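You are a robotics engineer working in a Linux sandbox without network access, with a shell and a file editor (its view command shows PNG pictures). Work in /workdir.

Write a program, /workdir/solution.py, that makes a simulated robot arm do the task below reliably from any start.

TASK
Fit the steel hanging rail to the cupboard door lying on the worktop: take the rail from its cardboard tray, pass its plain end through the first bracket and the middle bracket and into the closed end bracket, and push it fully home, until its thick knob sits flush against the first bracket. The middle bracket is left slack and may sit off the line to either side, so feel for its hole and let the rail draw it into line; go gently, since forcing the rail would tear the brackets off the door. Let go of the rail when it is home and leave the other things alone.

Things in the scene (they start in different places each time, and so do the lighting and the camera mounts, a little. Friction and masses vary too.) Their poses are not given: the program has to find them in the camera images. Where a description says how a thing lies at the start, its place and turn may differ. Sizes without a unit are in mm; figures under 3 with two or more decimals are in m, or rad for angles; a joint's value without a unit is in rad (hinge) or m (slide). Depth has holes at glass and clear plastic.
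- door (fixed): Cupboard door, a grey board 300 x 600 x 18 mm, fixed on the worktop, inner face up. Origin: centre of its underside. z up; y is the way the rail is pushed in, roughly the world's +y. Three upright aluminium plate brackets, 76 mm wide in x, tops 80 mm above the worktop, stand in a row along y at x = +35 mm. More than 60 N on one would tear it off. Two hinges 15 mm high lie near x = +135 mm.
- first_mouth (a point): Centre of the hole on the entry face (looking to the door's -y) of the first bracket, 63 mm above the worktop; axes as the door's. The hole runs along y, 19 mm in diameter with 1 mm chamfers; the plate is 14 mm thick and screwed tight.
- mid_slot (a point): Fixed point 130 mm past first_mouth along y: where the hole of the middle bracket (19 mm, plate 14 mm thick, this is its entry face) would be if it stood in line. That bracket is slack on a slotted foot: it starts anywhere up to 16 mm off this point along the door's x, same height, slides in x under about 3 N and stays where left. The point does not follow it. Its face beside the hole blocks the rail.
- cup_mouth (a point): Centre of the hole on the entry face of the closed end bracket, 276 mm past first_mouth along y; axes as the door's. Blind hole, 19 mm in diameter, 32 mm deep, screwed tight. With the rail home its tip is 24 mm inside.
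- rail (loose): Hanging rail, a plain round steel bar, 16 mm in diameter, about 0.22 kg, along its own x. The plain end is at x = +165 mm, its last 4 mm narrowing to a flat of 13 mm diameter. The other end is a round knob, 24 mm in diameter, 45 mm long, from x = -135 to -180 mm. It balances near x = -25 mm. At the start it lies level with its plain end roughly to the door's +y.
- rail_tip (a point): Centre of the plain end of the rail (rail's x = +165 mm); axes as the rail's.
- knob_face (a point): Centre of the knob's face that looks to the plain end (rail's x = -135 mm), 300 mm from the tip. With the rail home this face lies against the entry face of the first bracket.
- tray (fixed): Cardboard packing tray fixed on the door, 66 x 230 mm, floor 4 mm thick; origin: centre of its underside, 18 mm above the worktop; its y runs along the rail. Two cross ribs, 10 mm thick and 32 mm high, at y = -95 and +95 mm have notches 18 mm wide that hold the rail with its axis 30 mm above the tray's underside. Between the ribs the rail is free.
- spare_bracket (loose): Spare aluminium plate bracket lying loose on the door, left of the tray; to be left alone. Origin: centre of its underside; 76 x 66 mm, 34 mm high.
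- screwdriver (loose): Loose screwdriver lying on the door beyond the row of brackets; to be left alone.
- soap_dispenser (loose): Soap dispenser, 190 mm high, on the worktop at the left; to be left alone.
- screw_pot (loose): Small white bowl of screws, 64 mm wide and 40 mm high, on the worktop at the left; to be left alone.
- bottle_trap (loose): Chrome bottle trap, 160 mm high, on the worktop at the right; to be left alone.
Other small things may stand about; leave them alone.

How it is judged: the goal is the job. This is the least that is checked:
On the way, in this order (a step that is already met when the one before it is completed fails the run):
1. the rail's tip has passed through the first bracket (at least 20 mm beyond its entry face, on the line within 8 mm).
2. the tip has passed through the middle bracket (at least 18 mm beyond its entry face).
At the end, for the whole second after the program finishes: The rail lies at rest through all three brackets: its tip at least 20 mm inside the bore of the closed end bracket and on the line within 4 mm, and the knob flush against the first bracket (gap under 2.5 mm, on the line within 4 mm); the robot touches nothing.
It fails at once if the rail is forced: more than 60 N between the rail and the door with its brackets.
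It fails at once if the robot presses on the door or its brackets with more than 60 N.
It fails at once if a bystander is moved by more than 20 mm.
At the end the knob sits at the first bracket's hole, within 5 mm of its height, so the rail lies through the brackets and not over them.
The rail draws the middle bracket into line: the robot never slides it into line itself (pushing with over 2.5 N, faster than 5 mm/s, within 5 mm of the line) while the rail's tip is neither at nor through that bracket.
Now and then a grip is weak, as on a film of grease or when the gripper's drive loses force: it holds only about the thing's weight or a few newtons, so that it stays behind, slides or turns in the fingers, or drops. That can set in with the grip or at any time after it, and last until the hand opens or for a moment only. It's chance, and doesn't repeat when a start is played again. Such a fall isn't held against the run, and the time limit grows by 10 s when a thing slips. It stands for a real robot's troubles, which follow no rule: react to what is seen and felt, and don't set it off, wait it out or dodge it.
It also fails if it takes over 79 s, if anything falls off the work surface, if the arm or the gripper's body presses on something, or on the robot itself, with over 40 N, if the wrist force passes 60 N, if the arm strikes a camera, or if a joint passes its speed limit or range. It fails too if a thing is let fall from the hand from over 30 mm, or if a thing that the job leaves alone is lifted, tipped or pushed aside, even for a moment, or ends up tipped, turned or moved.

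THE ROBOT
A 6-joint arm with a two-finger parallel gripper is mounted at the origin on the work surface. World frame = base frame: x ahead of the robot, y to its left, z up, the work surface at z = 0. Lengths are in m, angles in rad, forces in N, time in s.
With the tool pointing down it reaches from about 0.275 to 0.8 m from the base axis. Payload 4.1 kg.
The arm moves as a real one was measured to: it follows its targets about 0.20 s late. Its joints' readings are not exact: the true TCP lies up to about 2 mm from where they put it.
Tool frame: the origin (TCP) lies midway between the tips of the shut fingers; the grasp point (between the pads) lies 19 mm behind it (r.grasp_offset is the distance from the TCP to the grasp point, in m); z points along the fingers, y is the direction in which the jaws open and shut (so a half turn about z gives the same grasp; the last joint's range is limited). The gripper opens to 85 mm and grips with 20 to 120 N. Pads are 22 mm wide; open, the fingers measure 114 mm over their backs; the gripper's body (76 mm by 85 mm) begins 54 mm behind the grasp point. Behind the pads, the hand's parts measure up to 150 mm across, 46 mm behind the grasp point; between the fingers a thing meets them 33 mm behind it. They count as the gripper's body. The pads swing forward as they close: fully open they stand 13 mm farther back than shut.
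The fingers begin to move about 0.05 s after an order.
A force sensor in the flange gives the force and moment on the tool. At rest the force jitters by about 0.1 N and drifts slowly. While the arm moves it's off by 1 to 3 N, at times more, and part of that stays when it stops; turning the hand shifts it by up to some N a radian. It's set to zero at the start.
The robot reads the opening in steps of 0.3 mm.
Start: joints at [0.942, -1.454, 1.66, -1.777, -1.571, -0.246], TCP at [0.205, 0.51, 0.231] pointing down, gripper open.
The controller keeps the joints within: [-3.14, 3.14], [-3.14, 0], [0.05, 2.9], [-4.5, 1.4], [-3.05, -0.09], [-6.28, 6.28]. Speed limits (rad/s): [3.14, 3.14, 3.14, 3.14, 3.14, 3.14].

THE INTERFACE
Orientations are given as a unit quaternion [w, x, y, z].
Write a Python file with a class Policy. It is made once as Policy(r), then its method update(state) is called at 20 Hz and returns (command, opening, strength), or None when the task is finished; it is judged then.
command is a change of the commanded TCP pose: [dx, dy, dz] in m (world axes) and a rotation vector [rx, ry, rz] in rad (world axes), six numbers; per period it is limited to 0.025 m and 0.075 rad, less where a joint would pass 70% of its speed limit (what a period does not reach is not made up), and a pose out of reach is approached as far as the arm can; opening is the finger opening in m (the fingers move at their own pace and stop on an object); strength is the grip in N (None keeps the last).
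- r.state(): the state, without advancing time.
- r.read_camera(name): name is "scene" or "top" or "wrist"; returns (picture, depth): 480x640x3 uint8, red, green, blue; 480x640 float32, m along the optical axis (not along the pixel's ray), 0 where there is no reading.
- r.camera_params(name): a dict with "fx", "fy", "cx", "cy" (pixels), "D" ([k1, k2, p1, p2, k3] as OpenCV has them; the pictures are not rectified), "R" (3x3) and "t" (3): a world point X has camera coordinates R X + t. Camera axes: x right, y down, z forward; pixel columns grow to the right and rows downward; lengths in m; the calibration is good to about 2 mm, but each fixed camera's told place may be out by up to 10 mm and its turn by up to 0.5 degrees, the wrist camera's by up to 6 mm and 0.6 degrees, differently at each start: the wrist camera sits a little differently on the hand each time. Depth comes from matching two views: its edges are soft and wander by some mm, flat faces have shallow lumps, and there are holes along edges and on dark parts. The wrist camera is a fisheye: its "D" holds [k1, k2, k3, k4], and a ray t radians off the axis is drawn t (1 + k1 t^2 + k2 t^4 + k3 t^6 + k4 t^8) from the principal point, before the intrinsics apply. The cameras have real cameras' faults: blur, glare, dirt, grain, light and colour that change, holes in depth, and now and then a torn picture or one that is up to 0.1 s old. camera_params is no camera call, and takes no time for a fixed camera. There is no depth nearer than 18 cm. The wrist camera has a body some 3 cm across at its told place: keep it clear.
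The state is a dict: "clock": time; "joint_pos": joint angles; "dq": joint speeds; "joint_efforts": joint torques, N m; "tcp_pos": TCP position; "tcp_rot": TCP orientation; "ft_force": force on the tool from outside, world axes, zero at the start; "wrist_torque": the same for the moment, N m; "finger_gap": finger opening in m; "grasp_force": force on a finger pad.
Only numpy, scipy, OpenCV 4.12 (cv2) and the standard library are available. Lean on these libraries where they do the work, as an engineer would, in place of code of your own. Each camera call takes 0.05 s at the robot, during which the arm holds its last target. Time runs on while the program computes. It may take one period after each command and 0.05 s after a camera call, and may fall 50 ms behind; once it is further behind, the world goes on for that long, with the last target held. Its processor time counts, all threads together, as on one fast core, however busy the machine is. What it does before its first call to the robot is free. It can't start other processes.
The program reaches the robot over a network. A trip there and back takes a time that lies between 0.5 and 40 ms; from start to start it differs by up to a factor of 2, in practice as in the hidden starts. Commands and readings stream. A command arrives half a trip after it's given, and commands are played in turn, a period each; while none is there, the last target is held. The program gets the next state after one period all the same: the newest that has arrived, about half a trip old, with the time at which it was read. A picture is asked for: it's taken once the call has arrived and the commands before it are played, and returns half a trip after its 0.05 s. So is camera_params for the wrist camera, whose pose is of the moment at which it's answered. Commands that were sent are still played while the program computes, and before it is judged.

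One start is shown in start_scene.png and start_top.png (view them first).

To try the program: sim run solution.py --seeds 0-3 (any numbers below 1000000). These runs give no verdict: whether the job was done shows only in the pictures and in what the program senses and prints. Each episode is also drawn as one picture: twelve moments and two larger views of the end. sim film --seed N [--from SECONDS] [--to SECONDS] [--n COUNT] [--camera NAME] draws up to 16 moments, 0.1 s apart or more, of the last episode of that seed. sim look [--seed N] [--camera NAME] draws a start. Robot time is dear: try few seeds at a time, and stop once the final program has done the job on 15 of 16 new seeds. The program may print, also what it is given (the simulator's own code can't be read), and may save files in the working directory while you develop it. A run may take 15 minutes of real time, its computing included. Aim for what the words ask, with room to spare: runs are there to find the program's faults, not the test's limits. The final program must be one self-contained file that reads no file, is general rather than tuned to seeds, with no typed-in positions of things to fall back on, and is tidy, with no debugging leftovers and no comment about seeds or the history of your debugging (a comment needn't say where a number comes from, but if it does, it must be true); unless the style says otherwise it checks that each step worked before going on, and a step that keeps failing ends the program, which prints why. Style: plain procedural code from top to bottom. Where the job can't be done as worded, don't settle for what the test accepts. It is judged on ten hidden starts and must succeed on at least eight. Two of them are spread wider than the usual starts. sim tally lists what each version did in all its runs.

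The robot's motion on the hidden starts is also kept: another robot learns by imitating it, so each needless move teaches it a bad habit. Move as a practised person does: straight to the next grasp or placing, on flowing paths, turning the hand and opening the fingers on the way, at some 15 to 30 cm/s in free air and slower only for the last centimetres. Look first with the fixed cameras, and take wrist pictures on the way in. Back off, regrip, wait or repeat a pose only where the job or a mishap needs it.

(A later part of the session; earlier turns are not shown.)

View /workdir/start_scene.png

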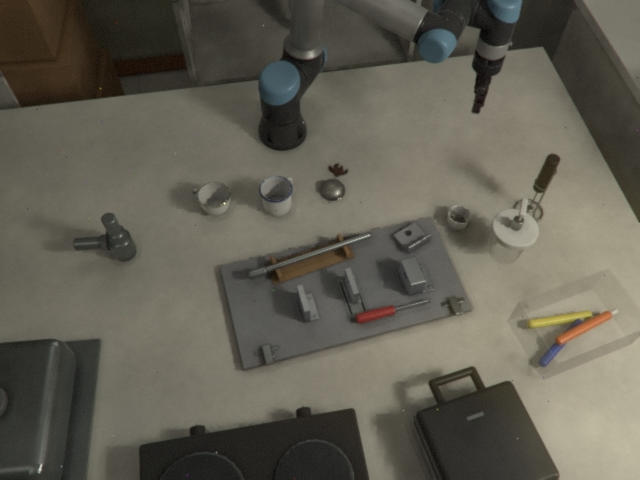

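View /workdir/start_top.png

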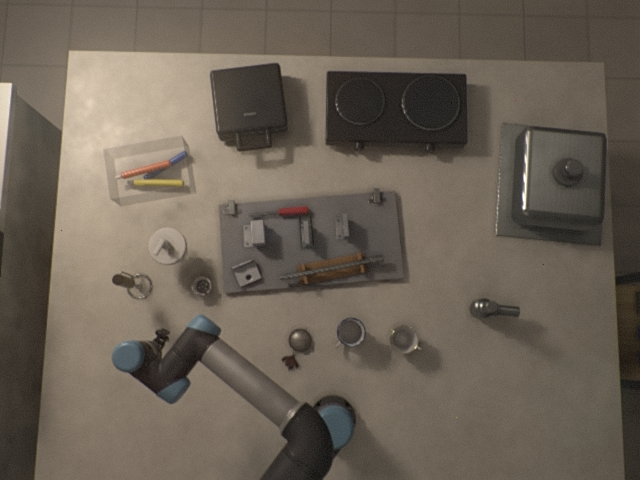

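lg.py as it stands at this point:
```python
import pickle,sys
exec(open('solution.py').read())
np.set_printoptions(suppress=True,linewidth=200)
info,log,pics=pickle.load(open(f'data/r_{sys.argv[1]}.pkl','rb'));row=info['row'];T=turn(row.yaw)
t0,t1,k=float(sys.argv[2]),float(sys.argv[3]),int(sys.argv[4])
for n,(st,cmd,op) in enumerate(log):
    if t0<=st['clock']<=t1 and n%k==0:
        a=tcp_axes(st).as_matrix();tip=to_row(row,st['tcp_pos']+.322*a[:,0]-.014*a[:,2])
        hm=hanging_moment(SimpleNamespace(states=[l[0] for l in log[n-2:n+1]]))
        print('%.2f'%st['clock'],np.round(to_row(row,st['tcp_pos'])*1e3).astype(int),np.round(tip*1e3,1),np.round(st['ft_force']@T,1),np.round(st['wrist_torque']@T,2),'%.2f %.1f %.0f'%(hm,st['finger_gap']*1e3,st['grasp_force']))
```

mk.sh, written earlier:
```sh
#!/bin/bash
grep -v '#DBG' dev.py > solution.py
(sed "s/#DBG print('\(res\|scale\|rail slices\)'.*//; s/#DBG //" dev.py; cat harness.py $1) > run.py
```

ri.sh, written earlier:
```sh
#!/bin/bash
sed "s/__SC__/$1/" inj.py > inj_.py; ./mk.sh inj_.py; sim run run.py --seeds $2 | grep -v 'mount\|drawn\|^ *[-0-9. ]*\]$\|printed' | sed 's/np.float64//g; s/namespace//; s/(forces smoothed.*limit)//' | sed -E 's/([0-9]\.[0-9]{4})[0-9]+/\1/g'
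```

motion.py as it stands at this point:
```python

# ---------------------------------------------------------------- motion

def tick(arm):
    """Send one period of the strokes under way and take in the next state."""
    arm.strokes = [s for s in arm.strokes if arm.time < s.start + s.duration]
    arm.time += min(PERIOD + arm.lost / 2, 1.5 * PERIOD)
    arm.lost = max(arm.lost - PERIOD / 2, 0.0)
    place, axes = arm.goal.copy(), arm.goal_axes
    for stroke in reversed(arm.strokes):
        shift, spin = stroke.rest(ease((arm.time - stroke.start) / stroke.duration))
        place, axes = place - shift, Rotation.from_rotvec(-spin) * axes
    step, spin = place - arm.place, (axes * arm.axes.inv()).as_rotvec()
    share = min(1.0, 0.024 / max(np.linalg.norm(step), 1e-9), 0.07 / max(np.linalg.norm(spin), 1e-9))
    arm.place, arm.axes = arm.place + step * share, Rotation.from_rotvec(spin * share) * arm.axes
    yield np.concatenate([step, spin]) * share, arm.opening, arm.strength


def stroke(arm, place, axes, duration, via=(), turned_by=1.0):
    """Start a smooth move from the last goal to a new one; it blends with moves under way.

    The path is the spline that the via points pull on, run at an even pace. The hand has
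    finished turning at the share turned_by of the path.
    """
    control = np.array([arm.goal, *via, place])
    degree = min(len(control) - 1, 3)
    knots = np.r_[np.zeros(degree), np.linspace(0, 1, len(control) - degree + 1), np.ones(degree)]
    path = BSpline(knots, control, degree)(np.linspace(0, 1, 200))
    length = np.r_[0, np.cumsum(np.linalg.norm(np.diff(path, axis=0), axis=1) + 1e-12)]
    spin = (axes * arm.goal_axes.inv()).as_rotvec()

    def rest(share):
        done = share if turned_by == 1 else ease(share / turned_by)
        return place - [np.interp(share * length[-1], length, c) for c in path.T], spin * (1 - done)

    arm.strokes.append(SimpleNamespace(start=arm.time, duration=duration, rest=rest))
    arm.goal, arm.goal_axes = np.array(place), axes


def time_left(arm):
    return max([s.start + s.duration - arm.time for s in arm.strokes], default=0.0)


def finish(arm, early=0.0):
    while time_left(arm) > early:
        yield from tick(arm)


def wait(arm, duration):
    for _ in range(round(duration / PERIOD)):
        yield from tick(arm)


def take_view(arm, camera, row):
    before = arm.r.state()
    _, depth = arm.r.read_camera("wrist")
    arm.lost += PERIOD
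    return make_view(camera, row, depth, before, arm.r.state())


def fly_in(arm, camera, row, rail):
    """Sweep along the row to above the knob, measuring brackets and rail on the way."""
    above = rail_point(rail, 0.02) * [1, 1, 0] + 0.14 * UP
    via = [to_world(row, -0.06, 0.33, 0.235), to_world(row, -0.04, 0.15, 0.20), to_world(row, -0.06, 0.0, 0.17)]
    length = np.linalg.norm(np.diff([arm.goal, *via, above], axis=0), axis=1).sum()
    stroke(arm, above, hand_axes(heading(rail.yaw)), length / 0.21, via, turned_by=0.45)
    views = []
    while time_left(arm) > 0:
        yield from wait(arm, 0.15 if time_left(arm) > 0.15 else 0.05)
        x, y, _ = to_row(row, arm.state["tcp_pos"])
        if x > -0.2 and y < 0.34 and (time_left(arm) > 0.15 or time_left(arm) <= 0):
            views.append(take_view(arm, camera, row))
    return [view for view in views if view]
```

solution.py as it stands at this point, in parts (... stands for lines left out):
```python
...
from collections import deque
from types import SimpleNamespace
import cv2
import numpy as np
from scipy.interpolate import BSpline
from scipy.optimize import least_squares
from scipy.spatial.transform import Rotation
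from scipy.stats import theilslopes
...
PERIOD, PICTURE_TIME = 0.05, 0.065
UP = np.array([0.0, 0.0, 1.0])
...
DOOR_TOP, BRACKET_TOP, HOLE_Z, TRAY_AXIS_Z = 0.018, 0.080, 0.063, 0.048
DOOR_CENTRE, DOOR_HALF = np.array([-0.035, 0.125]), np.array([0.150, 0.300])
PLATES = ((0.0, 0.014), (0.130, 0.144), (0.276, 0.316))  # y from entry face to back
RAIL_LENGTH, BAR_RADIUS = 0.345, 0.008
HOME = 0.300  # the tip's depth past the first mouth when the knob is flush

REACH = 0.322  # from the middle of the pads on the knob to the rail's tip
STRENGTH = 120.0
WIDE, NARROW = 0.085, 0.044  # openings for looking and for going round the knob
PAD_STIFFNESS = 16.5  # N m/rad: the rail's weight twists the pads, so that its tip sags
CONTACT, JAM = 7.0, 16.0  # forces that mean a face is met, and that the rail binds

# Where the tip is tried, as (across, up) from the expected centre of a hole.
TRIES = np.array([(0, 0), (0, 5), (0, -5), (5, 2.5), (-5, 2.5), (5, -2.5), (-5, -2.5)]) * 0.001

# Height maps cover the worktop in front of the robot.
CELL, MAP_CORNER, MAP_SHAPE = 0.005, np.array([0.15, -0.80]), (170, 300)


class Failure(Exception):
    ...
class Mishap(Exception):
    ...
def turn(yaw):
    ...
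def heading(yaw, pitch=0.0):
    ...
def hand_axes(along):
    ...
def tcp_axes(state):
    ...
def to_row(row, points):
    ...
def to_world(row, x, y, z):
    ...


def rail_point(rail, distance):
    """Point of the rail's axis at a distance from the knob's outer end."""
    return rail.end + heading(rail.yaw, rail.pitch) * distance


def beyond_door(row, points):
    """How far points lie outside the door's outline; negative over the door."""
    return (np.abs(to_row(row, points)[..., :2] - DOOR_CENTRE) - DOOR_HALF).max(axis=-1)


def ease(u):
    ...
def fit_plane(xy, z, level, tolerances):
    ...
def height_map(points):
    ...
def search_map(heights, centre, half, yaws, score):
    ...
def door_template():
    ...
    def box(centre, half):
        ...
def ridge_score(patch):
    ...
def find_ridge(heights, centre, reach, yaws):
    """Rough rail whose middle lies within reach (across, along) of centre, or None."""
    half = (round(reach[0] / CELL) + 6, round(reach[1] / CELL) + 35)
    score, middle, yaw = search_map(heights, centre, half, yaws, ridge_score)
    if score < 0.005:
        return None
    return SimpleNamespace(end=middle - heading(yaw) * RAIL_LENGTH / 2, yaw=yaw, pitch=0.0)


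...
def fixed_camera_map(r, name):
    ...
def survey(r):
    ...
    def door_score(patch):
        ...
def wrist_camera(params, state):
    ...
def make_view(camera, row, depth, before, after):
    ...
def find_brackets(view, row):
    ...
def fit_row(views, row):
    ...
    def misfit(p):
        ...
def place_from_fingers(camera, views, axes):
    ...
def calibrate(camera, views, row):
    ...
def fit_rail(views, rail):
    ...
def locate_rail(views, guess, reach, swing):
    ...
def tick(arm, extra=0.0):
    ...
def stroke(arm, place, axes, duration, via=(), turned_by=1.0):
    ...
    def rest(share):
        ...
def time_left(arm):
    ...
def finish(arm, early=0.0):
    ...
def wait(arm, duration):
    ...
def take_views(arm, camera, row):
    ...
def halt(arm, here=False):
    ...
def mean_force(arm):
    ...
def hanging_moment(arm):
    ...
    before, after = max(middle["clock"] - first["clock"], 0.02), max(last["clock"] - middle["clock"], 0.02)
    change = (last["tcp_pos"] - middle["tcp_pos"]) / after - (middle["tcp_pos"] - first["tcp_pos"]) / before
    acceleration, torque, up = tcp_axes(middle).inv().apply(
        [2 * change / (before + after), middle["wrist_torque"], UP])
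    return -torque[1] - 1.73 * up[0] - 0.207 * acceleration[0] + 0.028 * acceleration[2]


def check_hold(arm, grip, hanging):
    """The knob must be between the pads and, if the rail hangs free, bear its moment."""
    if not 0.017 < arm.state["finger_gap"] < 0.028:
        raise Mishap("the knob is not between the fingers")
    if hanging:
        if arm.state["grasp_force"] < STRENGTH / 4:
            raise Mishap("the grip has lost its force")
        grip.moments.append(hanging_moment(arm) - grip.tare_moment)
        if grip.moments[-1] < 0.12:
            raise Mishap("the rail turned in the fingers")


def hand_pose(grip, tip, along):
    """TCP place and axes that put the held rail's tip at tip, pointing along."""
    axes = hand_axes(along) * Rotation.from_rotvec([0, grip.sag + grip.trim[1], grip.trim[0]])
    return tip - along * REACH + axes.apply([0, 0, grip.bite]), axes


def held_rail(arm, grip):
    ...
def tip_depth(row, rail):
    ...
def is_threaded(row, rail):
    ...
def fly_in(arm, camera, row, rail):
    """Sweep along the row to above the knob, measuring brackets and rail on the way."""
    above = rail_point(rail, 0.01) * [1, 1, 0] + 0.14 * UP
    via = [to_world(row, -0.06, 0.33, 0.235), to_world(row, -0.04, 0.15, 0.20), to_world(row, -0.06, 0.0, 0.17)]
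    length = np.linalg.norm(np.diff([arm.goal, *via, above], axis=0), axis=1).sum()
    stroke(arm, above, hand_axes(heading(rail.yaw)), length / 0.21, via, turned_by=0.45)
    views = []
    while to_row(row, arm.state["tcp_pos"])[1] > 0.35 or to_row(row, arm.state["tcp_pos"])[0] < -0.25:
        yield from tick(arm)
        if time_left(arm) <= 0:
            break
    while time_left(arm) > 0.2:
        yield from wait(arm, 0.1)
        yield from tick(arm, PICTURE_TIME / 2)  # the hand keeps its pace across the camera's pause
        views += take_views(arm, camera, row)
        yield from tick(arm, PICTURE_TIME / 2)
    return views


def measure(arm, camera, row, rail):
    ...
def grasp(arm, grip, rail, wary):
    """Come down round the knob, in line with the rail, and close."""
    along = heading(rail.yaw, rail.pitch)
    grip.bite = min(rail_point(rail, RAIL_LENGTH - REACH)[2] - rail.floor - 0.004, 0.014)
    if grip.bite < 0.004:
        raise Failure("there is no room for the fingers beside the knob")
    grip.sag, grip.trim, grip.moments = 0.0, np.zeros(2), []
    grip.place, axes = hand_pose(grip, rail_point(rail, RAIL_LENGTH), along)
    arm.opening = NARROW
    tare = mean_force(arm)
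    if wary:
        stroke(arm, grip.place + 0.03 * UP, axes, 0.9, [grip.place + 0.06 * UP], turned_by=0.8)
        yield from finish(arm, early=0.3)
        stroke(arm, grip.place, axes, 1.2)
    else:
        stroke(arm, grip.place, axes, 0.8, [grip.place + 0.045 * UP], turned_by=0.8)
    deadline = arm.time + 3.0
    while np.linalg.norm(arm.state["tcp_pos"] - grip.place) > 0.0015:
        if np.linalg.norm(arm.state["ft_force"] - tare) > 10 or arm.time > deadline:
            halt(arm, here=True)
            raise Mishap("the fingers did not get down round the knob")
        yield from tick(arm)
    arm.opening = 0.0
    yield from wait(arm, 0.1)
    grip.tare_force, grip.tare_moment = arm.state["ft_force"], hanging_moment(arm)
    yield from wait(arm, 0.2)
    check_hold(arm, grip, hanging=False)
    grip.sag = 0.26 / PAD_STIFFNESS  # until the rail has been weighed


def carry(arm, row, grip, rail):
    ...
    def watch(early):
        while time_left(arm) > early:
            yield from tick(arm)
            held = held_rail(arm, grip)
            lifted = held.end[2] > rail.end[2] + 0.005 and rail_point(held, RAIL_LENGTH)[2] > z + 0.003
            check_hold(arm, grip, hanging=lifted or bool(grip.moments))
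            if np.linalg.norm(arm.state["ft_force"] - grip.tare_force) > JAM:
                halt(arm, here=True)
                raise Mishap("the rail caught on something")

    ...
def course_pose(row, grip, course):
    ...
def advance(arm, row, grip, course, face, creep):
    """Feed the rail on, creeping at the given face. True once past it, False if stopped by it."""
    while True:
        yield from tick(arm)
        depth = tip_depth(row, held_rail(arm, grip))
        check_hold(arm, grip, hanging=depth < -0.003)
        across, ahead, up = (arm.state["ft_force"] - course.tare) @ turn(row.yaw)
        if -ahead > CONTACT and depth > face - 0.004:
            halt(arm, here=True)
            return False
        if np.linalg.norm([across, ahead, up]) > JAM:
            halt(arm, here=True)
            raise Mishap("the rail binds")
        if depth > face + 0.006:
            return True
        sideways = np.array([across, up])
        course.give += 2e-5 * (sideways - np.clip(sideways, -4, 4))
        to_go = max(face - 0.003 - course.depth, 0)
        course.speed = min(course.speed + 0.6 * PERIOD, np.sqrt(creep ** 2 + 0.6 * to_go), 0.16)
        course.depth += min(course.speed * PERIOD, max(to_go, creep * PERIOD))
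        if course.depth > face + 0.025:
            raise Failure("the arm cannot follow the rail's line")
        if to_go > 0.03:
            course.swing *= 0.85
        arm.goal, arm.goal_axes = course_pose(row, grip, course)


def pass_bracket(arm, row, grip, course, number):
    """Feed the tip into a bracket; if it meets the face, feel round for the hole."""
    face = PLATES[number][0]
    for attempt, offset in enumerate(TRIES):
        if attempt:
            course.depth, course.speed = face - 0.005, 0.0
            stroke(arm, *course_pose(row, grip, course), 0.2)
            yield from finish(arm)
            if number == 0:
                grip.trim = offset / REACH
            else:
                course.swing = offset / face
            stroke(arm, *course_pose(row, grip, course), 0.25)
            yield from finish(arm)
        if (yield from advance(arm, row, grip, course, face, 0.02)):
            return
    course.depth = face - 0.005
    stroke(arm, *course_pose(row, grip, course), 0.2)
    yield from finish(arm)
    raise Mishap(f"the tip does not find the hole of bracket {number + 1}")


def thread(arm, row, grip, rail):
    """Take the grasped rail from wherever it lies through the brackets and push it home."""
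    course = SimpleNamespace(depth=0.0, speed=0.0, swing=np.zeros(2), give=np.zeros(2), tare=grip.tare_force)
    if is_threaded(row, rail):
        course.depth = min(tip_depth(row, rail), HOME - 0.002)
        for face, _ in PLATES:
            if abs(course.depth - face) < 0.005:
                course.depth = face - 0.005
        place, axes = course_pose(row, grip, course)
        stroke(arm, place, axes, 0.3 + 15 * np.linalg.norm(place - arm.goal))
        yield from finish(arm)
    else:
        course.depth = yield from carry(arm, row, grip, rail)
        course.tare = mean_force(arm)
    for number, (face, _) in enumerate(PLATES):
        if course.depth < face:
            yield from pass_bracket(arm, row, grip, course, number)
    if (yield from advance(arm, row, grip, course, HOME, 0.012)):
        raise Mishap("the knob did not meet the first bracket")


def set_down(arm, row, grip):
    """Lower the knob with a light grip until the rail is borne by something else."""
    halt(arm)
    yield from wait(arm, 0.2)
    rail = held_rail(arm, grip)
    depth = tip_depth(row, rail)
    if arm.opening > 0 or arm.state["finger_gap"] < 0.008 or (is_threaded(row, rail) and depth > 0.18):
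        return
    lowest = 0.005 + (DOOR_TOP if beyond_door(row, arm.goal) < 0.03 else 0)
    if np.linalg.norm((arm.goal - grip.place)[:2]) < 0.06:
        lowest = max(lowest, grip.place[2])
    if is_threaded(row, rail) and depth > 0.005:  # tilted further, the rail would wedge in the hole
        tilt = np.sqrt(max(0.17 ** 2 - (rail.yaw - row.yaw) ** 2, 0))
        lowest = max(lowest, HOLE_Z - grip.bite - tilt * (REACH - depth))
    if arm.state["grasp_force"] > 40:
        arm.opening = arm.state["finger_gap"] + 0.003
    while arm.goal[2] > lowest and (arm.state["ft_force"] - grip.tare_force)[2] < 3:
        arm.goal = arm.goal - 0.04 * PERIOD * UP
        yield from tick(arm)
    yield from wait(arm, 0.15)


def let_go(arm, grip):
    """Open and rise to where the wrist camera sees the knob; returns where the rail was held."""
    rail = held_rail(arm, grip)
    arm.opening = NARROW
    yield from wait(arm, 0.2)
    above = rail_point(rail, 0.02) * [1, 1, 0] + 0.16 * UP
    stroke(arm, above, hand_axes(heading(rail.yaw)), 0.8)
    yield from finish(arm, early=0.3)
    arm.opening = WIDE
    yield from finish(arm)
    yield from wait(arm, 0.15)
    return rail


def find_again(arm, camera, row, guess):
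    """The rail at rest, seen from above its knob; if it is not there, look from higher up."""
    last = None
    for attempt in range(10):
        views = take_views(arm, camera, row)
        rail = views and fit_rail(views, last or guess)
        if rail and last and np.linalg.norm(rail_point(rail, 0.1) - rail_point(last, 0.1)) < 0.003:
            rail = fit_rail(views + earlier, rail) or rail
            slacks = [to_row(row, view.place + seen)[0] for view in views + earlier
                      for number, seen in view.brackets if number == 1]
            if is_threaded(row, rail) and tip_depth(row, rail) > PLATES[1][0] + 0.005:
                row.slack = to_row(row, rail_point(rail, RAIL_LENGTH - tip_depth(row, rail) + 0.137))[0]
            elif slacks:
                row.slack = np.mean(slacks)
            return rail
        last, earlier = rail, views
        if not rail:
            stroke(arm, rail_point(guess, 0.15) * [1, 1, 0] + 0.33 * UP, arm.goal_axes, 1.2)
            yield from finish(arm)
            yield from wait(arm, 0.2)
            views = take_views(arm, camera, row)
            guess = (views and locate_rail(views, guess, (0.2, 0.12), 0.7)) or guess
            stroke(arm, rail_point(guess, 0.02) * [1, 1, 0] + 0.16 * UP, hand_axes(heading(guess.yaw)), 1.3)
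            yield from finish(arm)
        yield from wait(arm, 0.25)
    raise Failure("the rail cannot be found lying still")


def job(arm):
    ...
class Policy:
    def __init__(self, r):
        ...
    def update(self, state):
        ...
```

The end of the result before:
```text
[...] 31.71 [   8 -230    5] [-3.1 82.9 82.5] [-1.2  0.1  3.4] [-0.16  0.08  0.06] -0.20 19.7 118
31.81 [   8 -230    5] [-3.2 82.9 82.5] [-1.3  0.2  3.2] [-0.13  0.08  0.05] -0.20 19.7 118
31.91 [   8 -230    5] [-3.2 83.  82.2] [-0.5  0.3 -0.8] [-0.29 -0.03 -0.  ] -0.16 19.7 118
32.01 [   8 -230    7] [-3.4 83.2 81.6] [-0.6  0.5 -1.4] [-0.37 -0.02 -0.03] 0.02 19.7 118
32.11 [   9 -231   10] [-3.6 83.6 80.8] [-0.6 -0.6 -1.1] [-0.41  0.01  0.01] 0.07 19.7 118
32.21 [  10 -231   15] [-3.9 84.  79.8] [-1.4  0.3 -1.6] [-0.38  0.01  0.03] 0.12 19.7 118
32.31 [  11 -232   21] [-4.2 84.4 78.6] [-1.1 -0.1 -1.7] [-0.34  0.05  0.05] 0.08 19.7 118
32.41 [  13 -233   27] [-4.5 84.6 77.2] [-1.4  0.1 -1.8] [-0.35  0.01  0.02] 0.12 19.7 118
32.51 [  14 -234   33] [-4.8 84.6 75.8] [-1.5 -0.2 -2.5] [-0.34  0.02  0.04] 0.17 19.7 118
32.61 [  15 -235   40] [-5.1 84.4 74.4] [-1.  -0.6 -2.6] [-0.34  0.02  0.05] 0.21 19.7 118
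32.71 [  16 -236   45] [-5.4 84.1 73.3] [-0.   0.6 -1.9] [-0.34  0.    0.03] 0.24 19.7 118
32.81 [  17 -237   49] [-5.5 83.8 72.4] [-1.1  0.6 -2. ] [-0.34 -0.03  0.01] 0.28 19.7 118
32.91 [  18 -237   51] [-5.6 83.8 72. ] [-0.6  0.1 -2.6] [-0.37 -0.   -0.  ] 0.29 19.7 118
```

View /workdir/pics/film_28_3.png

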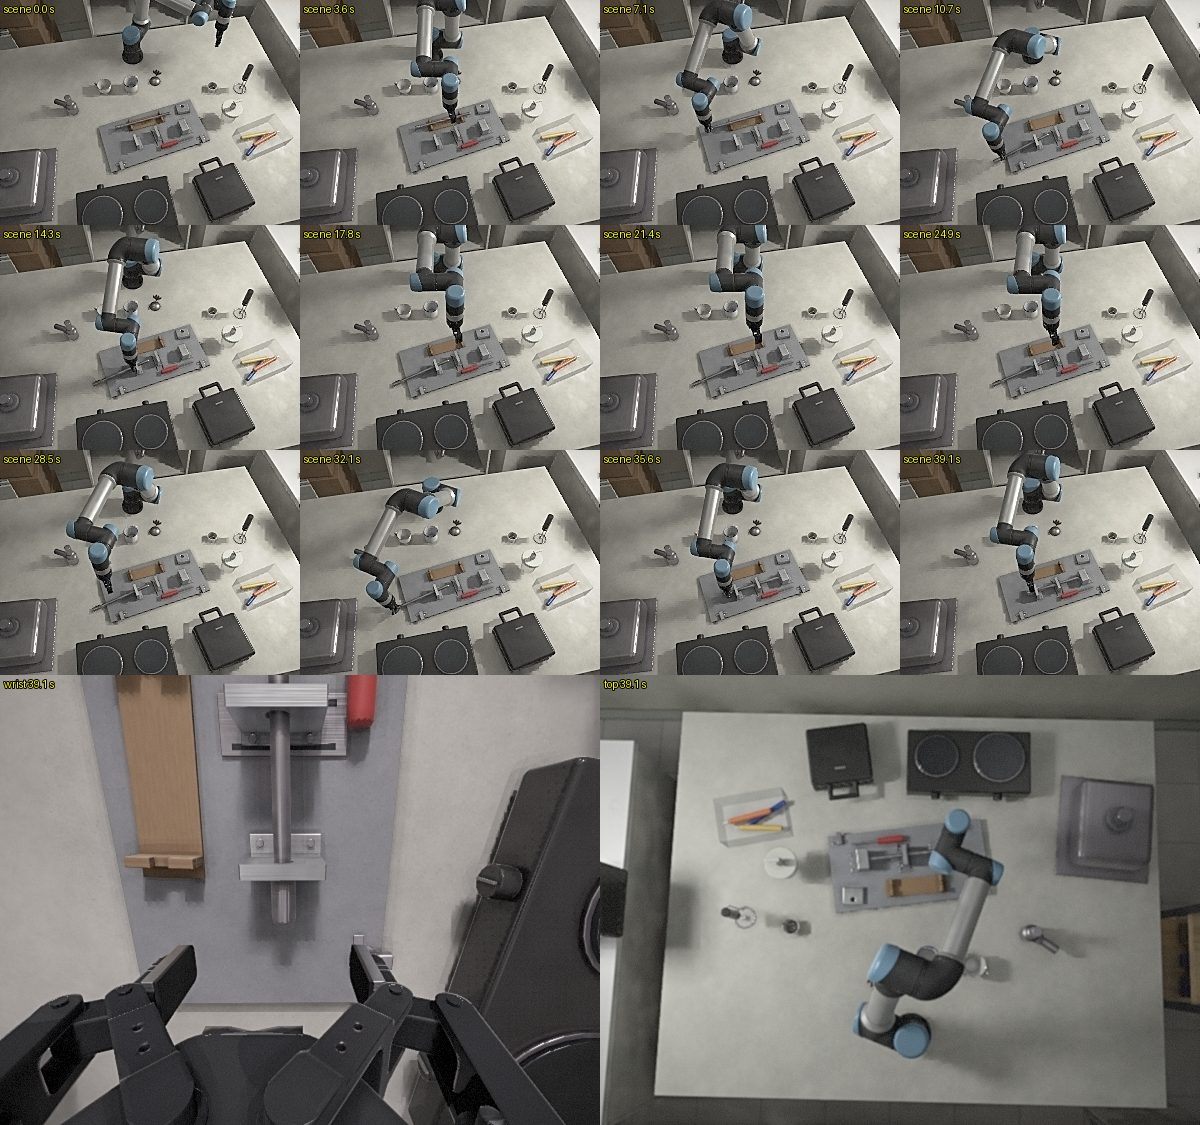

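```bash
cd /workdir; python3 - <<'E'
s=open('dev.py').read()
def rep(a,b):
    global s
    assert a in s,a
    s=s.replace(a,b)
a=s.index("def set_down");b=s.index("def let_go")
s=s[:a]+'''def set_down(arm, row, grip):
    """If the knob is still held, lower it until the rail is borne by something else."""
    halt(arm)
    yield from wait(arm, 0.2)
    rail = held_rail(arm, grip)
    depth = tip_depth(row, rail) if is_threaded(row, rail) else 0.0
    if arm.opening > 0 or depth > 0.18:
        return
    lowest = 0.005 + (DOOR_TOP if beyond_door(row, arm.goal) < 0.03 else 0)
    if np.linalg.norm((arm.goal - grip.place)[:2]) < 0.06:
        lowest = max(lowest, grip.place[2])
    if depth > 0.005:  # tilted further, the rail would wedge in the hole
        tilt = np.sqrt(max(0.17 ** 2 - (rail.yaw - row.yaw) ** 2, 0))
        lowest = max(lowest, HOLE_Z - grip.bite - tilt * (REACH - depth))
    while arm.goal[2] > lowest:
        if (arm.state["finger_gap"] < 0.008 or arm.state["grasp_force"] < 0.5
                or (arm.state["ft_force"] - grip.tare_force)[2] > 3):
            halt(arm, here=True)
            return
        if arm.opening == 0 and hanging_moment(arm) - grip.tare_moment < -0.15:
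            arm.opening = arm.state["finger_gap"] + 0.003  # the tip is down: let the knob pivot
        arm.goal = arm.goal - 0.035 * PERIOD * UP
        yield from tick(arm)
    yield from wait(arm, 0.15)


'''+s[b:]
a=s.index("def find_again");b=s.index("def job")
s=s[:a]+'''def search_widely(arm, camera, row, guess):
    """Look for the rail from high up, then come down to above its knob."""
    views = []
    for distance in (0.14, -0.05, 0.3):
        stroke(arm, rail_point(guess, distance) * [1, 1, 0] + 0.33 * UP, arm.goal_axes, 1.3)
        yield from finish(arm)
        yield from wait(arm, 0.2)
        views += take_views(arm, camera, row)
        rail = views and locate_rail(views, guess, (0.2, 0.25), 0.7)
        if rail:
            stroke(arm, above_knob(rail), hand_axes(heading(rail.yaw)), 1.3)
            yield from finish(arm)
            return rail
    raise Failure("the rail is nowhere to be seen")


def find_again(arm, camera, row, guess):
    """The rail, once two pictures in a row show it in the same place; updates the slack."""
    earlier = []
    for _ in range(12):
        views = take_views(arm, camera, row)
        rail = views and fit_rail(views, guess)
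        if rail and earlier and np.linalg.norm(rail_point(rail, 0.1) - rail_point(guess, 0.1)) < 0.003:
            break
        earlier = views if rail else []
        guess = rail or (yield from search_widely(arm, camera, row, guess))
        yield from wait(arm, 0.2)
    else:
        raise Failure("the rail does not lie still")
    views += earlier
    rail = fit_rail(views, rail) or rail
    past_middle = tip_depth(row, rail) - np.mean(PLATES[1])
    middles = [view.place + seen for view in views for number, seen in view.brackets if number == 1]
    if is_threaded(row, rail) and past_middle > 0:
        middles = [rail_point(rail, RAIL_LENGTH - past_middle)]
    if middles:
        row.slack = to_row(row, np.mean(middles, axis=0))[0]
    return rail


'''+s[b:]
rep('''    above = rail_point(rail, 0.02) * [1, 1, 0] + 0.16 * UP
    stroke(arm, above, hand_axes(heading(rail.yaw)), 0.8)
''','''    stroke(arm, above_knob(rail), hand_axes(heading(rail.yaw)), 0.8)
''')
rep('''def beyond_door''','''def above_knob(rail):
    """TCP place from which the wrist camera sees the knob and the near half of the bar."""
    return rail_point(rail, 0.01) * [1, 1, 0] + 0.155 * UP


def beyond_door''')
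rep("    above = rail_point(rail, 0.01) * [1, 1, 0] + 0.14 * UP\n","    above = above_knob(rail)\n")
rep("if score < 0.005:","if score < 0.008:")
rep("    while to_row(row, arm.state[\"tcp_pos\"])[1] > 0.35 or to_row(row, arm.state[\"tcp_pos\"])[0] < -0.25:\n        yield from tick(arm)\n        if time_left(arm) <= 0:\n            break\n",
"    while time_left(arm) > 0:\n        x, y, _ = to_row(row, arm.state[\"tcp_pos\"])\n        if x > -0.25 and y < 0.37:\n            break\n        yield from tick(arm)\n")
open('dev.py','w').write(s)
E
cat >> inj.py <<'E'
_ER={}
_gr2=grasp
def grasp(arm,grip,rail,wary):
    k=int(round(arm.r.camera_params('top')['t'][0]*1e6));row=_info['row']
    if not wary and k in _SC.get('err',{}): exec(_SC['err'][k],globals(),{'row':row});print('ERR',_SC['err'][k])
    return _gr2(arm,grip,rail,wary)
E
./ri.sh "{'err':{29852:'row.origin[0]+=.005;row.slack-=.005',60156:'row.slack+=.006',19512:'globals().update(PAD_STIFFNESS=200)',30788:'row.yaw+=.018;row.slack+=.0023'},39504:('y>60 and x>-20',.0232,99),36312:('y>190 and x>-20',.03,.4)}" 0-5
```

```text
seed 0: ran (19.24 s, 0.17 s of it while the program computed)
  peaks : {'wrist_N': 17.09, 'joint_speed': 0.25}
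    row (origin=array([ 0.5744, -0.0131,  0.        ]), yaw=(-0.1496), slack=(-0.0031)) 8
    ERR row.origin[0]+=.005;row.slack-=.005
    grasp t=4.2 [-0.1132 -0.0521  0.0476] yaw 0.055 pitch -0.0008 floor 0.0184
     face 0.000 True t=9.2 depth 0.0060 sag 0.0162 [0. 0.]
     face 0.130 False t=10.7 depth 0.1318 sag 0.0162 [0. 0.]
     face 0.130 False t=11.8 depth 0.1315 sag 0.0162 [0. 0.]
     face 0.130 False t=12.8 depth 0.1315 sag 0.0162 [0. 0.]
     face 0.130 True t=14.1 depth 0.1364 sag 0.0162 [0. 0.]
     face 0.276 True t=15.9 depth 0.2825 sag 0.0162 [-0.0011  0.    ]
     face 0.300 False t=16.7 depth 0.3010 sag 0.0162 [-0.0013  0.    ]
    final ((0.3012), (0.3010), array([-0.0025,  0.0062,  0.0614]), (0.0020), (-0.0027))
    The rail is home.
    key 29852
seed 1: ran (20.27 s, 0.17 s of it while the program computed)
  peaks : {'wrist_N': 18.37, 'joint_speed': 0.3}
    row (origin=array([0.5922, 0.0449, 0.        ]), yaw=(0.0059), slack=(-0.0066)) 9
    ERR row.slack+=.006
    grasp t=4.4 [-0.1085 -0.1468  0.0477] yaw 0.089 pitch -0.0008 floor 0.0186
     face 0.000 True t=9.1 depth 0.0070 sag 0.0173 [0. 0.]
     face 0.130 False t=10.5 depth 0.1286 sag 0.0173 [0. 0.]
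     face 0.130 False t=11.4 depth 0.1287 sag 0.0173 [0. 0.]
     face 0.130 False t=12.3 depth 0.1286 sag 0.0173 [0. 0.]
     face 0.130 False t=13.2 depth 0.1286 sag 0.0173 [0. 0.]
     face 0.130 True t=14.4 depth 0.1363 sag 0.0173 [0. 0.]
     face 0.276 False t=15.9 depth 0.2748 sag 0.0173 [0. 0.]
     face 0.276 True t=17.1 depth 0.2822 sag 0.0173 [0. 0.]
     face 0.300 False t=17.8 depth 0.2984 sag 0.0173 [0. 0.]
    final ((0.3000), (0.2984), array([-0.0003,  0.0050,  0.0618]), (-0.0006), (0.0011))
    The rail is home.
    key 60156
seed 2: ran (16.71 s, 0.19 s of it while the program computed)
  peaks : {'wrist_N': 14.61, 'joint_speed': 0.28}
    row (origin=array([0.6022, 0.0138, 0.        ]), yaw=(0.0259), slack=(0.0101)) 8
    ERR globals().update(PAD_STIFFNESS=200)
    grasp t=4.3 [-0.1132 -0.1071  0.0477] yaw 0.026 pitch -0.0005 floor 0.0184
     face 0.000 False t=8.7 depth -0.0007 sag 0.0013 [0. 0.]
     face 0.000 True t=10.0 depth 0.0065 sag 0.0013 [0. 0.]
     face 0.130 True t=11.7 depth 0.1361 sag 0.0013 [0. 0.]
     face 0.276 True t=13.5 depth 0.2824 sag 0.0013 [0. 0.]
     face 0.300 False t=14.2 depth 0.2991 sag 0.0013 [0. 0.]
    final ((0.2996), (0.2990), array([0.0008, 0.0046, 0.0614]), (-0.0025), (0.0032))
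    The rail is home.
    key 19512
seed 3: ran (19.47 s, 0.18 s of it while the program computed)
  peaks : {'wrist_N': 16.89, 'joint_speed': 0.33}
    row (origin=array([ 0.6883, -0.0945,  0.        ]), yaw=(0.1375), slack=(-0.0113)) 8
    ERR row.yaw+=.018;row.slack+=.0023
    grasp t=4.8 [-0.1255 -0.0793  0.0477] yaw -0.049 pitch 0.0002 floor 0.0185
     face 0.000 True t=9.7 depth 0.0070 sag 0.0172 [0. 0.]
     face 0.130 True t=11.4 depth 0.1364 sag 0.0172 [0. 0.]
     face 0.276 False t=12.9 depth 0.2768 sag 0.0172 [0. 0.]
     face 0.276 False t=13.9 depth 0.2768 sag 0.0172 [0. 0.]
     face 0.276 False t=14.9 depth 0.2767 sag 0.0172 [0. 0.]
     face 0.276 True t=16.2 depth 0.2822 sag 0.0172 [0. 0.]
     face 0.300 False t=17.0 depth 0.3004 sag 0.0172 [0. 0.]
    final ((0.3023), (0.3004), array([-0.0004,  0.0073 ,  0.0622]), (-0.0231), (0.0018))
    The rail is home.
    key 30788
seed 4: ran (33.04 s, 0.19 s of it while the program computed)
  peaks : {'wrist_N': 17.43, 'joint_speed': 0.2}
    row (origin=array([ 0.5943, -0.0442,  0.        ]), yaw=(-0.1295), slack=(0.0046)) 9
    grasp t=4.6 [-0.1355 -0.1119  0.0476] yaw -0.075 pitch -0.0003 floor 0.0184
     face 0.000 True t=9.4 depth 0.0070 sag 0.0210 [0. 0.]
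    INJECT ('y>60 and x>-20', 0.0232, 99) 10.03
     face 0.130 True t=11.1 depth 0.1366 sag 0.0210 [0. 0.]
     face 0.276 False t=12.5 depth 0.2749 sag 0.0210 [0. 0.]
     face 0.276 False t=13.4 depth 0.2751 sag 0.0210 [0. 0.]
     face 0.276 False t=14.3 depth 0.2751 sag 0.0210 [0. 0.]
     face 0.276 False t=15.2 depth 0.2753 sag 0.0210 [0. 0.]
     face 0.276 False t=16.2 depth 0.2757 sag 0.0210 [0. 0.]
     face 0.276 False t=17.1 depth 0.2758 sag 0.0210 [0. 0.]
     face 0.276 False t=18.1 depth 0.2765 sag 0.0210 [0. 0.]
    18.3 s: the tip does not find the hole of bracket 3
    again [-0.0010 -0.0724  0.0613] -0.0229 -0.0006 0.0184 0.2724 True 0.0037
    grasp t=19.9 [-0.001  -0.0724  0.0614] yaw -0.023 pitch -0.0007 floor 0.0185
     face 0.276 True t=23.4 depth 0.2820 sag 0.0158 [0. 0.]
     face 0.300 True t=24.6 depth 0.3061 sag 0.0158 [0. 0.]
    24.6 s: the knob did not meet the first bracket
    again [-0.0005 -0.0688  0.0612] -0.0187 -0.0002 0.0185 0.2760 True 0.0033
    grasp t=26.2 [-0.0005 -0.0689  0.0613] yaw -0.019 pitch -0.0002 floor 0.0185
     face 0.276 True t=29.7 depth 0.2823 sag 0.0158 [0. 0.]
     face 0.300 False t=30.5 depth 0.3004 sag 0.0158 [0. 0.]
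    final ((0.3011), (0.3004), array([0.0015, 0.0061, 0.0614]), (0.0021), (-0.0005))
    The rail is home.
    key 39504
seed 5: ran (32.07 s, 0.23 s of it while the program computed)
  peaks : {'wrist_N': 13.08, 'joint_speed': 0.29}
    row (origin=array([ 0.5412, -0.0279,  0.        ]), yaw=(-0.0603), slack=(0.0060)) 8
    grasp t=4.3 [-0.1171 -0.0875  0.0475] yaw 0.073 pitch 0.0004 floor 0.0185
    6.0 s: the rail turned in the fingers
    again [-0.1167 -0.0882  0.0480] 0.0754 -0.0040 0.0183 0.2557 False 0.0060
    grasp t=8.4 [-0.1168 -0.0883  0.048 ] yaw 0.075 pitch -0.0041 floor 0.0184
    12.8 s: the rail turned in the fingers
    again [-0.0468 -0.3865  0.0112  ] -0.0053 0.0670 0.0003 -0.0423 False 0.0060
    grasp t=16.1 [-0.0468 -0.3865  0.0113] yaw -0.005 pitch 0.0670 floor 0.0003
     face 0.000 True t=20.6 depth 0.0070 sag 0.0188 [0. 0.]
     face 0.130 True t=22.3 depth 0.1365 sag 0.0188 [0. 0.]
    INJECT ('y>190 and x>-20', 0.03, 0.4) 22.93
    23.1 s: the knob is not between the fingers
    again [-0.0007 -0.1272  0.0614] -0.0186 -0.0021 0.0184 0.2177 True 0.0041
    grasp t=24.7 [-0.0008 -0.1272  0.0614] yaw -0.019 pitch -0.0022 floor 0.0185
     face 0.276 True t=28.7 depth 0.2827 sag 0.0158 [0. 0.]
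     face 0.300 False t=29.5 depth 0.3006 sag 0.0158 [0. 0.]
    final ((0.3007), (0.3006), array([0.0025, 0.0057, 0.0614]), (0.0060), (-0.0055))
    The rail is home.
    key 36312
6 run
```

```bash
cd /workdir; python3 lg.py 39504 21.8 24.8 2; echo; python3 lg.py 36312 12.5 14.6 2
```

```text
21.85 [ -1 -49  49] [  6.9 272.5  63. ] [ 0.5 -0.1  0.4] [-0.02 -0.02  0.01] 0.02 44.1 0
21.95 [ -1 -49  48] [  6.9 272.5  61.9] [ 0.6 -0.4  0.7] [-0.02 -0.03  0.01] 0.03 44.1 0
22.05 [ -1 -49  48] [  6.9 272.5  61.4] [1.2 0.  0.7] [ 0.   -0.04  0.01] 0.01 31.9 0
22.15 [  0 -49  48] [  7.  272.5  61.4] [-0.2 -0.2  4.4] [0.07 0.33 0.09] 0.01 20.0 118
22.25 [  0 -49  48] [  7.  272.5  61.4] [-0.4  0.1  4.9] [0.06 0.35 0.1 ] -0.07 20.0 118
22.35 [  0 -50  48] [  6.8 272.4  61.6] [0.3 0.3 4.1] [0.09 0.22 0.07] -0.09 20.0 118
22.45 [  0 -50  48] [  5.6 272.3  62.7] [ 1.3  0.8 -0.2] [ 0.07 -0.13 -0.06] -0.14 21.5 65
22.55 [  0 -50  48] [  3.5 271.8  64.6] [ 1.9  0.1 -0.7] [ 0.04 -0.25 -0.14] -0.04 21.5 60
22.65 [  0 -50  49] [  1.7 271.4  66.5] [ 2.   0.1 -1. ] [ 0.01 -0.33 -0.2 ] -0.04 21.5 60
22.75 [  0 -50  49] [  0.8 271.6  67.4] [ 1.9 -0.7 -0.8] [-0.17 -0.34 -0.23] 0.02 21.5 60
22.85 [  0 -49  49] [  0.5 272.8  67.8] [ 2.1 -1.1 -1.2] [-0.2  -0.35 -0.23] 0.14 21.5 60
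22.95 [  0 -47  49] [  0.3 274.5  68. ] [ 2.9 -1.  -1.3] [-0.21 -0.39 -0.25] 0.17 21.5 60
23.05 [  0 -45  49] [  0.3 276.4  68. ] [ 2.5 -1.  -0.3] [-0.18 -0.42 -0.27] 0.18 21.5 60
23.15 [  0 -44  49] [  0.3 278.1  67.9] [ 2.1 -4.7  0.2] [-1.03 -0.34 -0.23] 1.01 21.5 59
23.25 [  0 -42  49] [  0.3 280.   67.9] [ 2.  -4.4  0.5] [-1.01 -0.35 -0.22] 1.00 21.5 57
23.35 [  0 -40  49] [  0.3 282.   67.9] [ 2.2 -4.2  0.1] [-0.99 -0.33 -0.22] 0.96 21.5 55
23.45 [  0 -38  49] [  0.3 284.   68. ] [ 2.3 -4.3  0.2] [-0.93 -0.35 -0.22] 0.95 21.5 53
23.55 [  0 -36  49] [  0.4 286.   68. ] [ 2.1 -4.3  0.6] [-0.99 -0.28 -0.21] 0.94 21.5 52
23.65 [  0 -32  49] [  0.4 290.   68. ] [ 1.8 -4.1  0.2] [-0.88 -0.27 -0.11] 0.90 21.5 46
23.75 [  0 -28  49] [  0.4 293.7  68. ] [ 1.8 -4.6  1.1] [-1.08 -0.25 -0.07] 1.06 20.9 58
23.85 [  0 -26  49] [  0.3 296.2  68. ] [ 2.1 -4.7  1.2] [-1.07 -0.27 -0.05] 1.07 20.6 58
23.95 [  0 -24  49] [  0.3 297.9  68. ] [ 1.7 -4.8  0.9] [-1.09 -0.26 -0.03] 1.07 20.6 58
24.05 [  0 -22  49] [  0.3 299.3  68. ] [ 1.9 -4.3  1. ] [-1.06 -0.25 -0.05] 1.04 20.3 58
24.15 [  0 -21  49] [  0.3 300.6  68. ] [ 1.7 -4.7  0.9] [-1.07 -0.24 -0.02] 1.06 20.0 58
24.25 [  0 -20  49] [  0.3 301.8  68. ] [ 1.9 -4.7  0.7] [-1.06 -0.22 -0.  ] 1.04 19.7 58
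24.35 [  0 -19  49] [  0.3 303.   68. ] [ 1.8 -4.5  0.4] [-1.04 -0.22  0.  ] 1.02 19.4 58
24.45 [  0 -18  49] [  0.3 304.2  68. ] [ 1.7 -4.3  0.5] [-1.02 -0.22 -0.  ] 1.02 18.8 58
24.55 [  0 -16  49] [  0.3 305.4  68. ] [ 1.7 -4.4  0.5] [-1.05 -0.17  0.  ] 1.01 18.3 58
24.65 [  0 -15  49] [  0.3 306.5  67.9] [ 1.3 -5.6  0.7] [-1.44 -0.05  0.01] 1.07 17.1 58
24.75 [  0 -14  49] [  0.2 308.   68.1] [ 2.4 -0.9 -0.9] [-0.14 -0.33 -0.18] 0.20 13.6 61

12.55 [-119 -303   61] [-121.2   18.6   80.4] [-1.4 -1.3 -3.2] [-0.41  0.15  0.01] 0.34 20.0 118
12.65 [-108 -323   61] [-108.5   -1.6   80.3] [-1.1 -1.7 -2.6] [-0.46  0.13  0.03] 0.38 20.0 118
12.75 [ -92 -339   61] [-92.7 -17.5  79.9] [-0.8 -1.  -1.1] [-0.22  0.12 -0.01] 0.36 20.0 117
12.85 [ -75 -350   60] [-74.9 -28.6  78.9] [-0.6 -1.3 -2.9] [-0.66  0.07  0.01] 0.72 19.7 119
12.95 [ -59 -356   59] [-59.4 -34.7  77.8] [ 0.3 -1.9 -3.7] [-0.71 -0.14 -0.01] 0.08 19.7 119
13.05 [ -52 -359   58] [-51.7 -37.1  77. ] [-0.4 -0.7 -2.7] [-0.43 -0.05 -0.03] 0.24 19.7 119
13.15 [ -49 -360   57] [-48.5 -38.1  76.2] [-1.1 -0.8 -2.3] [-0.37  0.01 -0.  ] 0.38 19.7 119
13.25 [ -47 -360   55] [-47.3 -38.5  74. ] [-0.8 -0.8 -2.1] [-0.37  0.03  0.03] 0.40 19.7 119
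13.35 [ -47 -360   52] [-46.9 -38.6  71.1] [-0.6 -0.6 -2.2] [-0.41  0.04  0.02] 0.38 19.7 119
13.45 [ -47 -360   48] [-46.7 -38.7  67.7] [-0.5 -0.8 -2.1] [-0.41  0.06  0.02] 0.38 19.7 119
13.55 [ -47 -360   45] [-46.7 -38.7  64.3] [-1.  -0.9 -1.8] [-0.39  0.05  0.01] 0.36 19.7 119
13.65 [ -47 -360   41] [-46.6 -38.7  60.9] [-0.6 -1.1 -1.4] [-0.24  0.06  0.02] 0.28 19.7 119
13.75 [ -47 -360   38] [-46.6 -38.7  57.4] [-0.1 -1.5 -0.8] [-0.1   0.04  0.03] 0.13 19.7 119
13.85 [ -47 -360   35] [-46.6 -38.7  54. ] [-0.5 -1.2 -0.1] [0.05 0.04 0.03] -0.05 19.7 119
13.95 [ -47 -360   31] [-46.5 -38.7  50.5] [-0.5 -1.3  0.7] [0.21 0.07 0.01] -0.17 19.7 119
14.05 [ -47 -360   28] [-46.6 -38.7  47. ] [-0.4 -1.4 -0.6] [-0.02  0.07  0.02] -0.27 22.6 22
14.15 [ -47 -360   24] [-46.6 -38.7  43.5] [-1.  -1.1 -0.1] [0.01 0.06 0.01] -0.05 22.9 16
14.25 [ -47 -360   21] [-46.6 -38.7  40. ] [-0.  -1.  -0.7] [0.03 0.05 0.02] -0.03 22.9 16
14.35 [ -47 -360   17] [-46.6 -38.7  36.5] [-0.6 -1.1 -1.1] [0.02 0.05 0.01] -0.03 22.9 16
14.45 [ -47 -360   14] [-46.6 -38.7  33. ] [-0.8 -1.  -0.5] [ 0.    0.07 -0.  ] -0.03 22.9 16
14.55 [ -47 -360   10] [-46.5 -38.7  29.5] [-0.9 -1.5  1. ] [-0.07  0.07  0.02] 0.03 22.9 16
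```

```bash
cd /workdir; python3 - <<'E'
s=open('dev.py').read()
def rep(a,b):
    global s
    assert a in s,a
    s=s.replace(a,b)
a=s.index("def check_hold");b=s.index("def hand_pose")
s=s[:a]+'''def check_knob(arm):
    if not 0.017 < arm.state["finger_gap"] < 0.028:
        raise Mishap("the knob is not between the fingers")


def check_grip_force(arm):
    if arm.state["grasp_force"] < 0.6 * STRENGTH:
        raise Mishap("the grip has lost its force")


def check_hanging(arm, grip):
    """A rail that hangs free loads the hand with a steady moment, unless it turns in the fingers."""
    check_grip_force(arm)
    moment = hanging_moment(arm) - grip.tare_moment
    if moment < 0.12 or (len(grip.moments) > 4 and abs(moment - np.median(grip.moments)) > 0.13):
        raise Mishap("the rail turned in the fingers")
    grip.moments.append(moment)


'''+s[b:]
rep("    check_hold(arm, grip, hanging=False)\n","    check_knob(arm)\n")
rep("            check_hold(arm, grip, hanging=lifted or bool(grip.moments))\n","            check_knob(arm)\n            if lifted or grip.moments:\n                check_hanging(arm, grip)\n")
rep("        check_hold(arm, grip, hanging=depth < -0.003)\n","""        check_knob(arm)
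        if depth < -0.005 and grip.moments:
            check_hanging(arm, grip)
        if depth > 0.15:  # two brackets bear the rail, so here a weak grip can be renewed
            check_grip_force(arm)
""")
rep('''        if (yield from advance(arm, row, grip, course, face, 0.02)):
            return
''','''        if (yield from advance(arm, row, grip, course, face, 0.02)):
            if number < 2 and hanging_moment(arm) - grip.tare_moment > 0.85:
                raise Mishap("the fingers slide along the knob")
            if number == 1:
                row.slack, course.swing[0] = row.slack + offset[0], 0.0
            return
''')
rep("    for attempt, offset in enumerate(TRIES):\n","    for attempt, offset in enumerate(TRIES if number else TRIES[:, ::-1]):\n")
rep('''# Where the tip is tried, as (across, up) from the expected centre of a hole.
TRIES = np.array([(0, 0), (0, 5), (0, -5), (5, 2.5), (-5, 2.5), (5, -2.5), (-5, -2.5)]) * 0.001''','''# Where the tip is tried about a hole's expected centre, first along the less certain axis:
# up at the first bracket, across at the others.
TRIES = np.array([(0, 0), (5, 0), (-5, 0), (2.5, 5), (2.5, -5), (-2.5, 5), (-2.5, -5)]) * 0.001''')
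rep('''        place, axes = course_pose(row, grip, course)
        stroke(arm, place, axes, 0.3''','''        if abs(row.slack) > 0.002 and course.depth < PLATES[2][0]:
            course.depth = min(course.depth, 0.235)  # the middle bracket has yet to be drawn in
        place, axes = course_pose(row, grip, course)
        stroke(arm, place, axes, 0.3''')
open('dev.py','w').write(s)
E
./mk.sh; cat solution.py > sv.py; cat >> sv.py <<'E'
_sm=search_map;_sc=[]
def search_map(*a):
    o=_sm(*a);_sc.append(round(o[0],3));return o
def job(arm):
    row,rail=survey(arm.r);k=to_world(row,0,-.365,0)
    print('S',np.round(row.origin[:2],3),'%.2f'%row.yaw,np.round(to_row(row,rail.end)[:2],3),'%.2f'%(rail.yaw-row.yaw),'r=%.3f'%np.linalg.norm(k),_sc)
    return;yield
E
sim run sv.py --seeds 10-39 | grep 'S \|Giv\|Err'
```

```text
    S [ 0.636 -0.019] -0.12 [-0.11  -0.128] 0.09 r=0.704 [0.816, 0.82, 0.015, 0.858, 0.861, 0.017]
    S [ 0.582 -0.164] -0.13 [-0.154 -0.061] -0.11 r=0.749 [0.82, 0.822, 0.014, 0.843, 0.846, 0.017]
    S [0.569 0.01 ] 0.10 [-0.137 -0.088] -0.02 r=0.701 [0.772, 0.772, 0.015, 0.82, 0.82, 0.015]
    S [ 0.683 -0.128] 0.04 [-0.143 -0.104] -0.09 r=0.854 [0.818, 0.82, 0.015, 0.866, 0.866, 0.016]
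    S [ 0.616 -0.123] 0.13 [-0.122 -0.137] 0.07 r=0.820 [0.8, 0.805, 0.014, 0.845, 0.851, 0.016]
    S [ 0.548 -0.062] -0.12 [-0.14  -0.129] -0.06 r=0.658 [0.818, 0.82, 0.018, 0.848, 0.852, 0.015]
    S [ 0.624 -0.142] 0.12 [-0.137 -0.093] -0.11 r=0.837 [0.82, 0.82, 0.016, 0.844, 0.849, 0.016]
    S [0.597 0.002] 0.10 [-0.121 -0.082] 0.02 r=0.727 [0.808, 0.81, 0.014, 0.864, 0.864, 0.016]
    S [ 0.658 -0.153] -0.13 [-0.113 -0.104] 0.02 r=0.799 [0.811, 0.814, 0.016, 0.86, 0.866, 0.017]
    S [0.556 0.037] -0.12 [-0.126 -0.069] 0.02 r=0.607 [0.789, 0.794, 0.013, 0.813, 0.816, 0.014]
    S [ 0.563 -0.187] -0.14 [-0.135 -0.115] -0.03 r=0.750 [0.816, 0.819, 0.015, 0.87, 0.87, 0.016]
    S [ 0.661 -0.106] -0.09 [-0.12  -0.133] 0.08 r=0.784 [0.794, 0.794, 0.016, 0.862, 0.865, 0.016]
    S [ 0.563 -0.201] 0.04 [-0.116 -0.058] 0.09 r=0.808 [0.826, 0.83, 0.016, 0.84, 0.841, 0.016]
    S [ 0.572 -0.033] -0.11 [-0.141 -0.067] -0.08 r=0.661 [0.81, 0.811, 0.017, 0.849, 0.85, 0.015]
    S [ 0.635 -0.148] -0.08 [-0.15  -0.061] -0.08 r=0.794 [0.775, 0.778, 0.013, 0.861, 0.865, 0.016]
    S [ 0.662 -0.188] 0.12 [-0.132 -0.102] -0.03 r=0.895 [0.814, 0.817, 0.016, 0.84, 0.842, 0.017]
    S [ 0.642 -0.172] 0.06 [-0.136 -0.108] -0.08 r=0.852 [0.822, 0.822, 0.015, 0.84, 0.841, 0.015]
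    S [ 0.616 -0.222] -0.05 [-0.133 -0.067] -0.09 r=0.838 [0.798, 0.799, 0.015, 0.852, 0.852, 0.017]
    S [ 0.664 -0.18 ] 0.01 [-0.1   -0.088] 0.11 r=0.861 [0.826, 0.827, 0.016, 0.861, 0.863, 0.018]
    S [ 0.637 -0.171] -0.05 [-0.144 -0.156] -0.04 r=0.818 [0.835, 0.837, 0.015, 0.855, 0.859, 0.016]
    S [ 0.61  -0.046] 0.04 [-0.14  -0.066] -0.10 r=0.747 [0.818, 0.819, 0.017, 0.859, 0.864, 0.015]
    S [ 0.668 -0.077] -0.02 [-0.138 -0.153] -0.08 r=0.795 [0.852, 0.853, 0.015, 0.861, 0.861, 0.017]
    S [ 0.551 -0.073] -0.01 [-0.126 -0.088] 0.03 r=0.701 [0.812, 0.813, 0.015, 0.85, 0.851, 0.015]
    S [0.628 0.002] -0.06 [-0.13  -0.117] -0.01 r=0.705 [0.794, 0.796, 0.018, 0.839, 0.839, 0.016]
    S [ 0.579 -0.14 ] 0.05 [-0.112 -0.07 ] 0.11 r=0.782 [0.836, 0.837, 0.014, 0.847, 0.847, 0.017]
    S [0.57 0.01] -0.05 [-0.147 -0.138] -0.13 r=0.654 [0.818, 0.818, 0.016, 0.856, 0.856, 0.016]
    S [ 0.544 -0.165] -0.03 [-0.107 -0.107] 0.09 r=0.752 [0.811, 0.812, 0.017, 0.837, 0.84, 0.015]
    S [ 0.7   -0.087] 0.16 [-0.122 -0.07 ] 0.08 r=0.879 [0.838, 0.839, 0.015, 0.854, 0.854, 0.018]
    S [ 0.704 -0.095] 0.03 [-0.112 -0.151] 0.01 r=0.848 [0.847, 0.849, 0.014, 0.868, 0.87, 0.017]
    S [ 0.602 -0.035] -0.00 [-0.117 -0.141] 0.01 r=0.721 [0.794, 0.794, 0.015, 0.868, 0.869, 0.015]
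```

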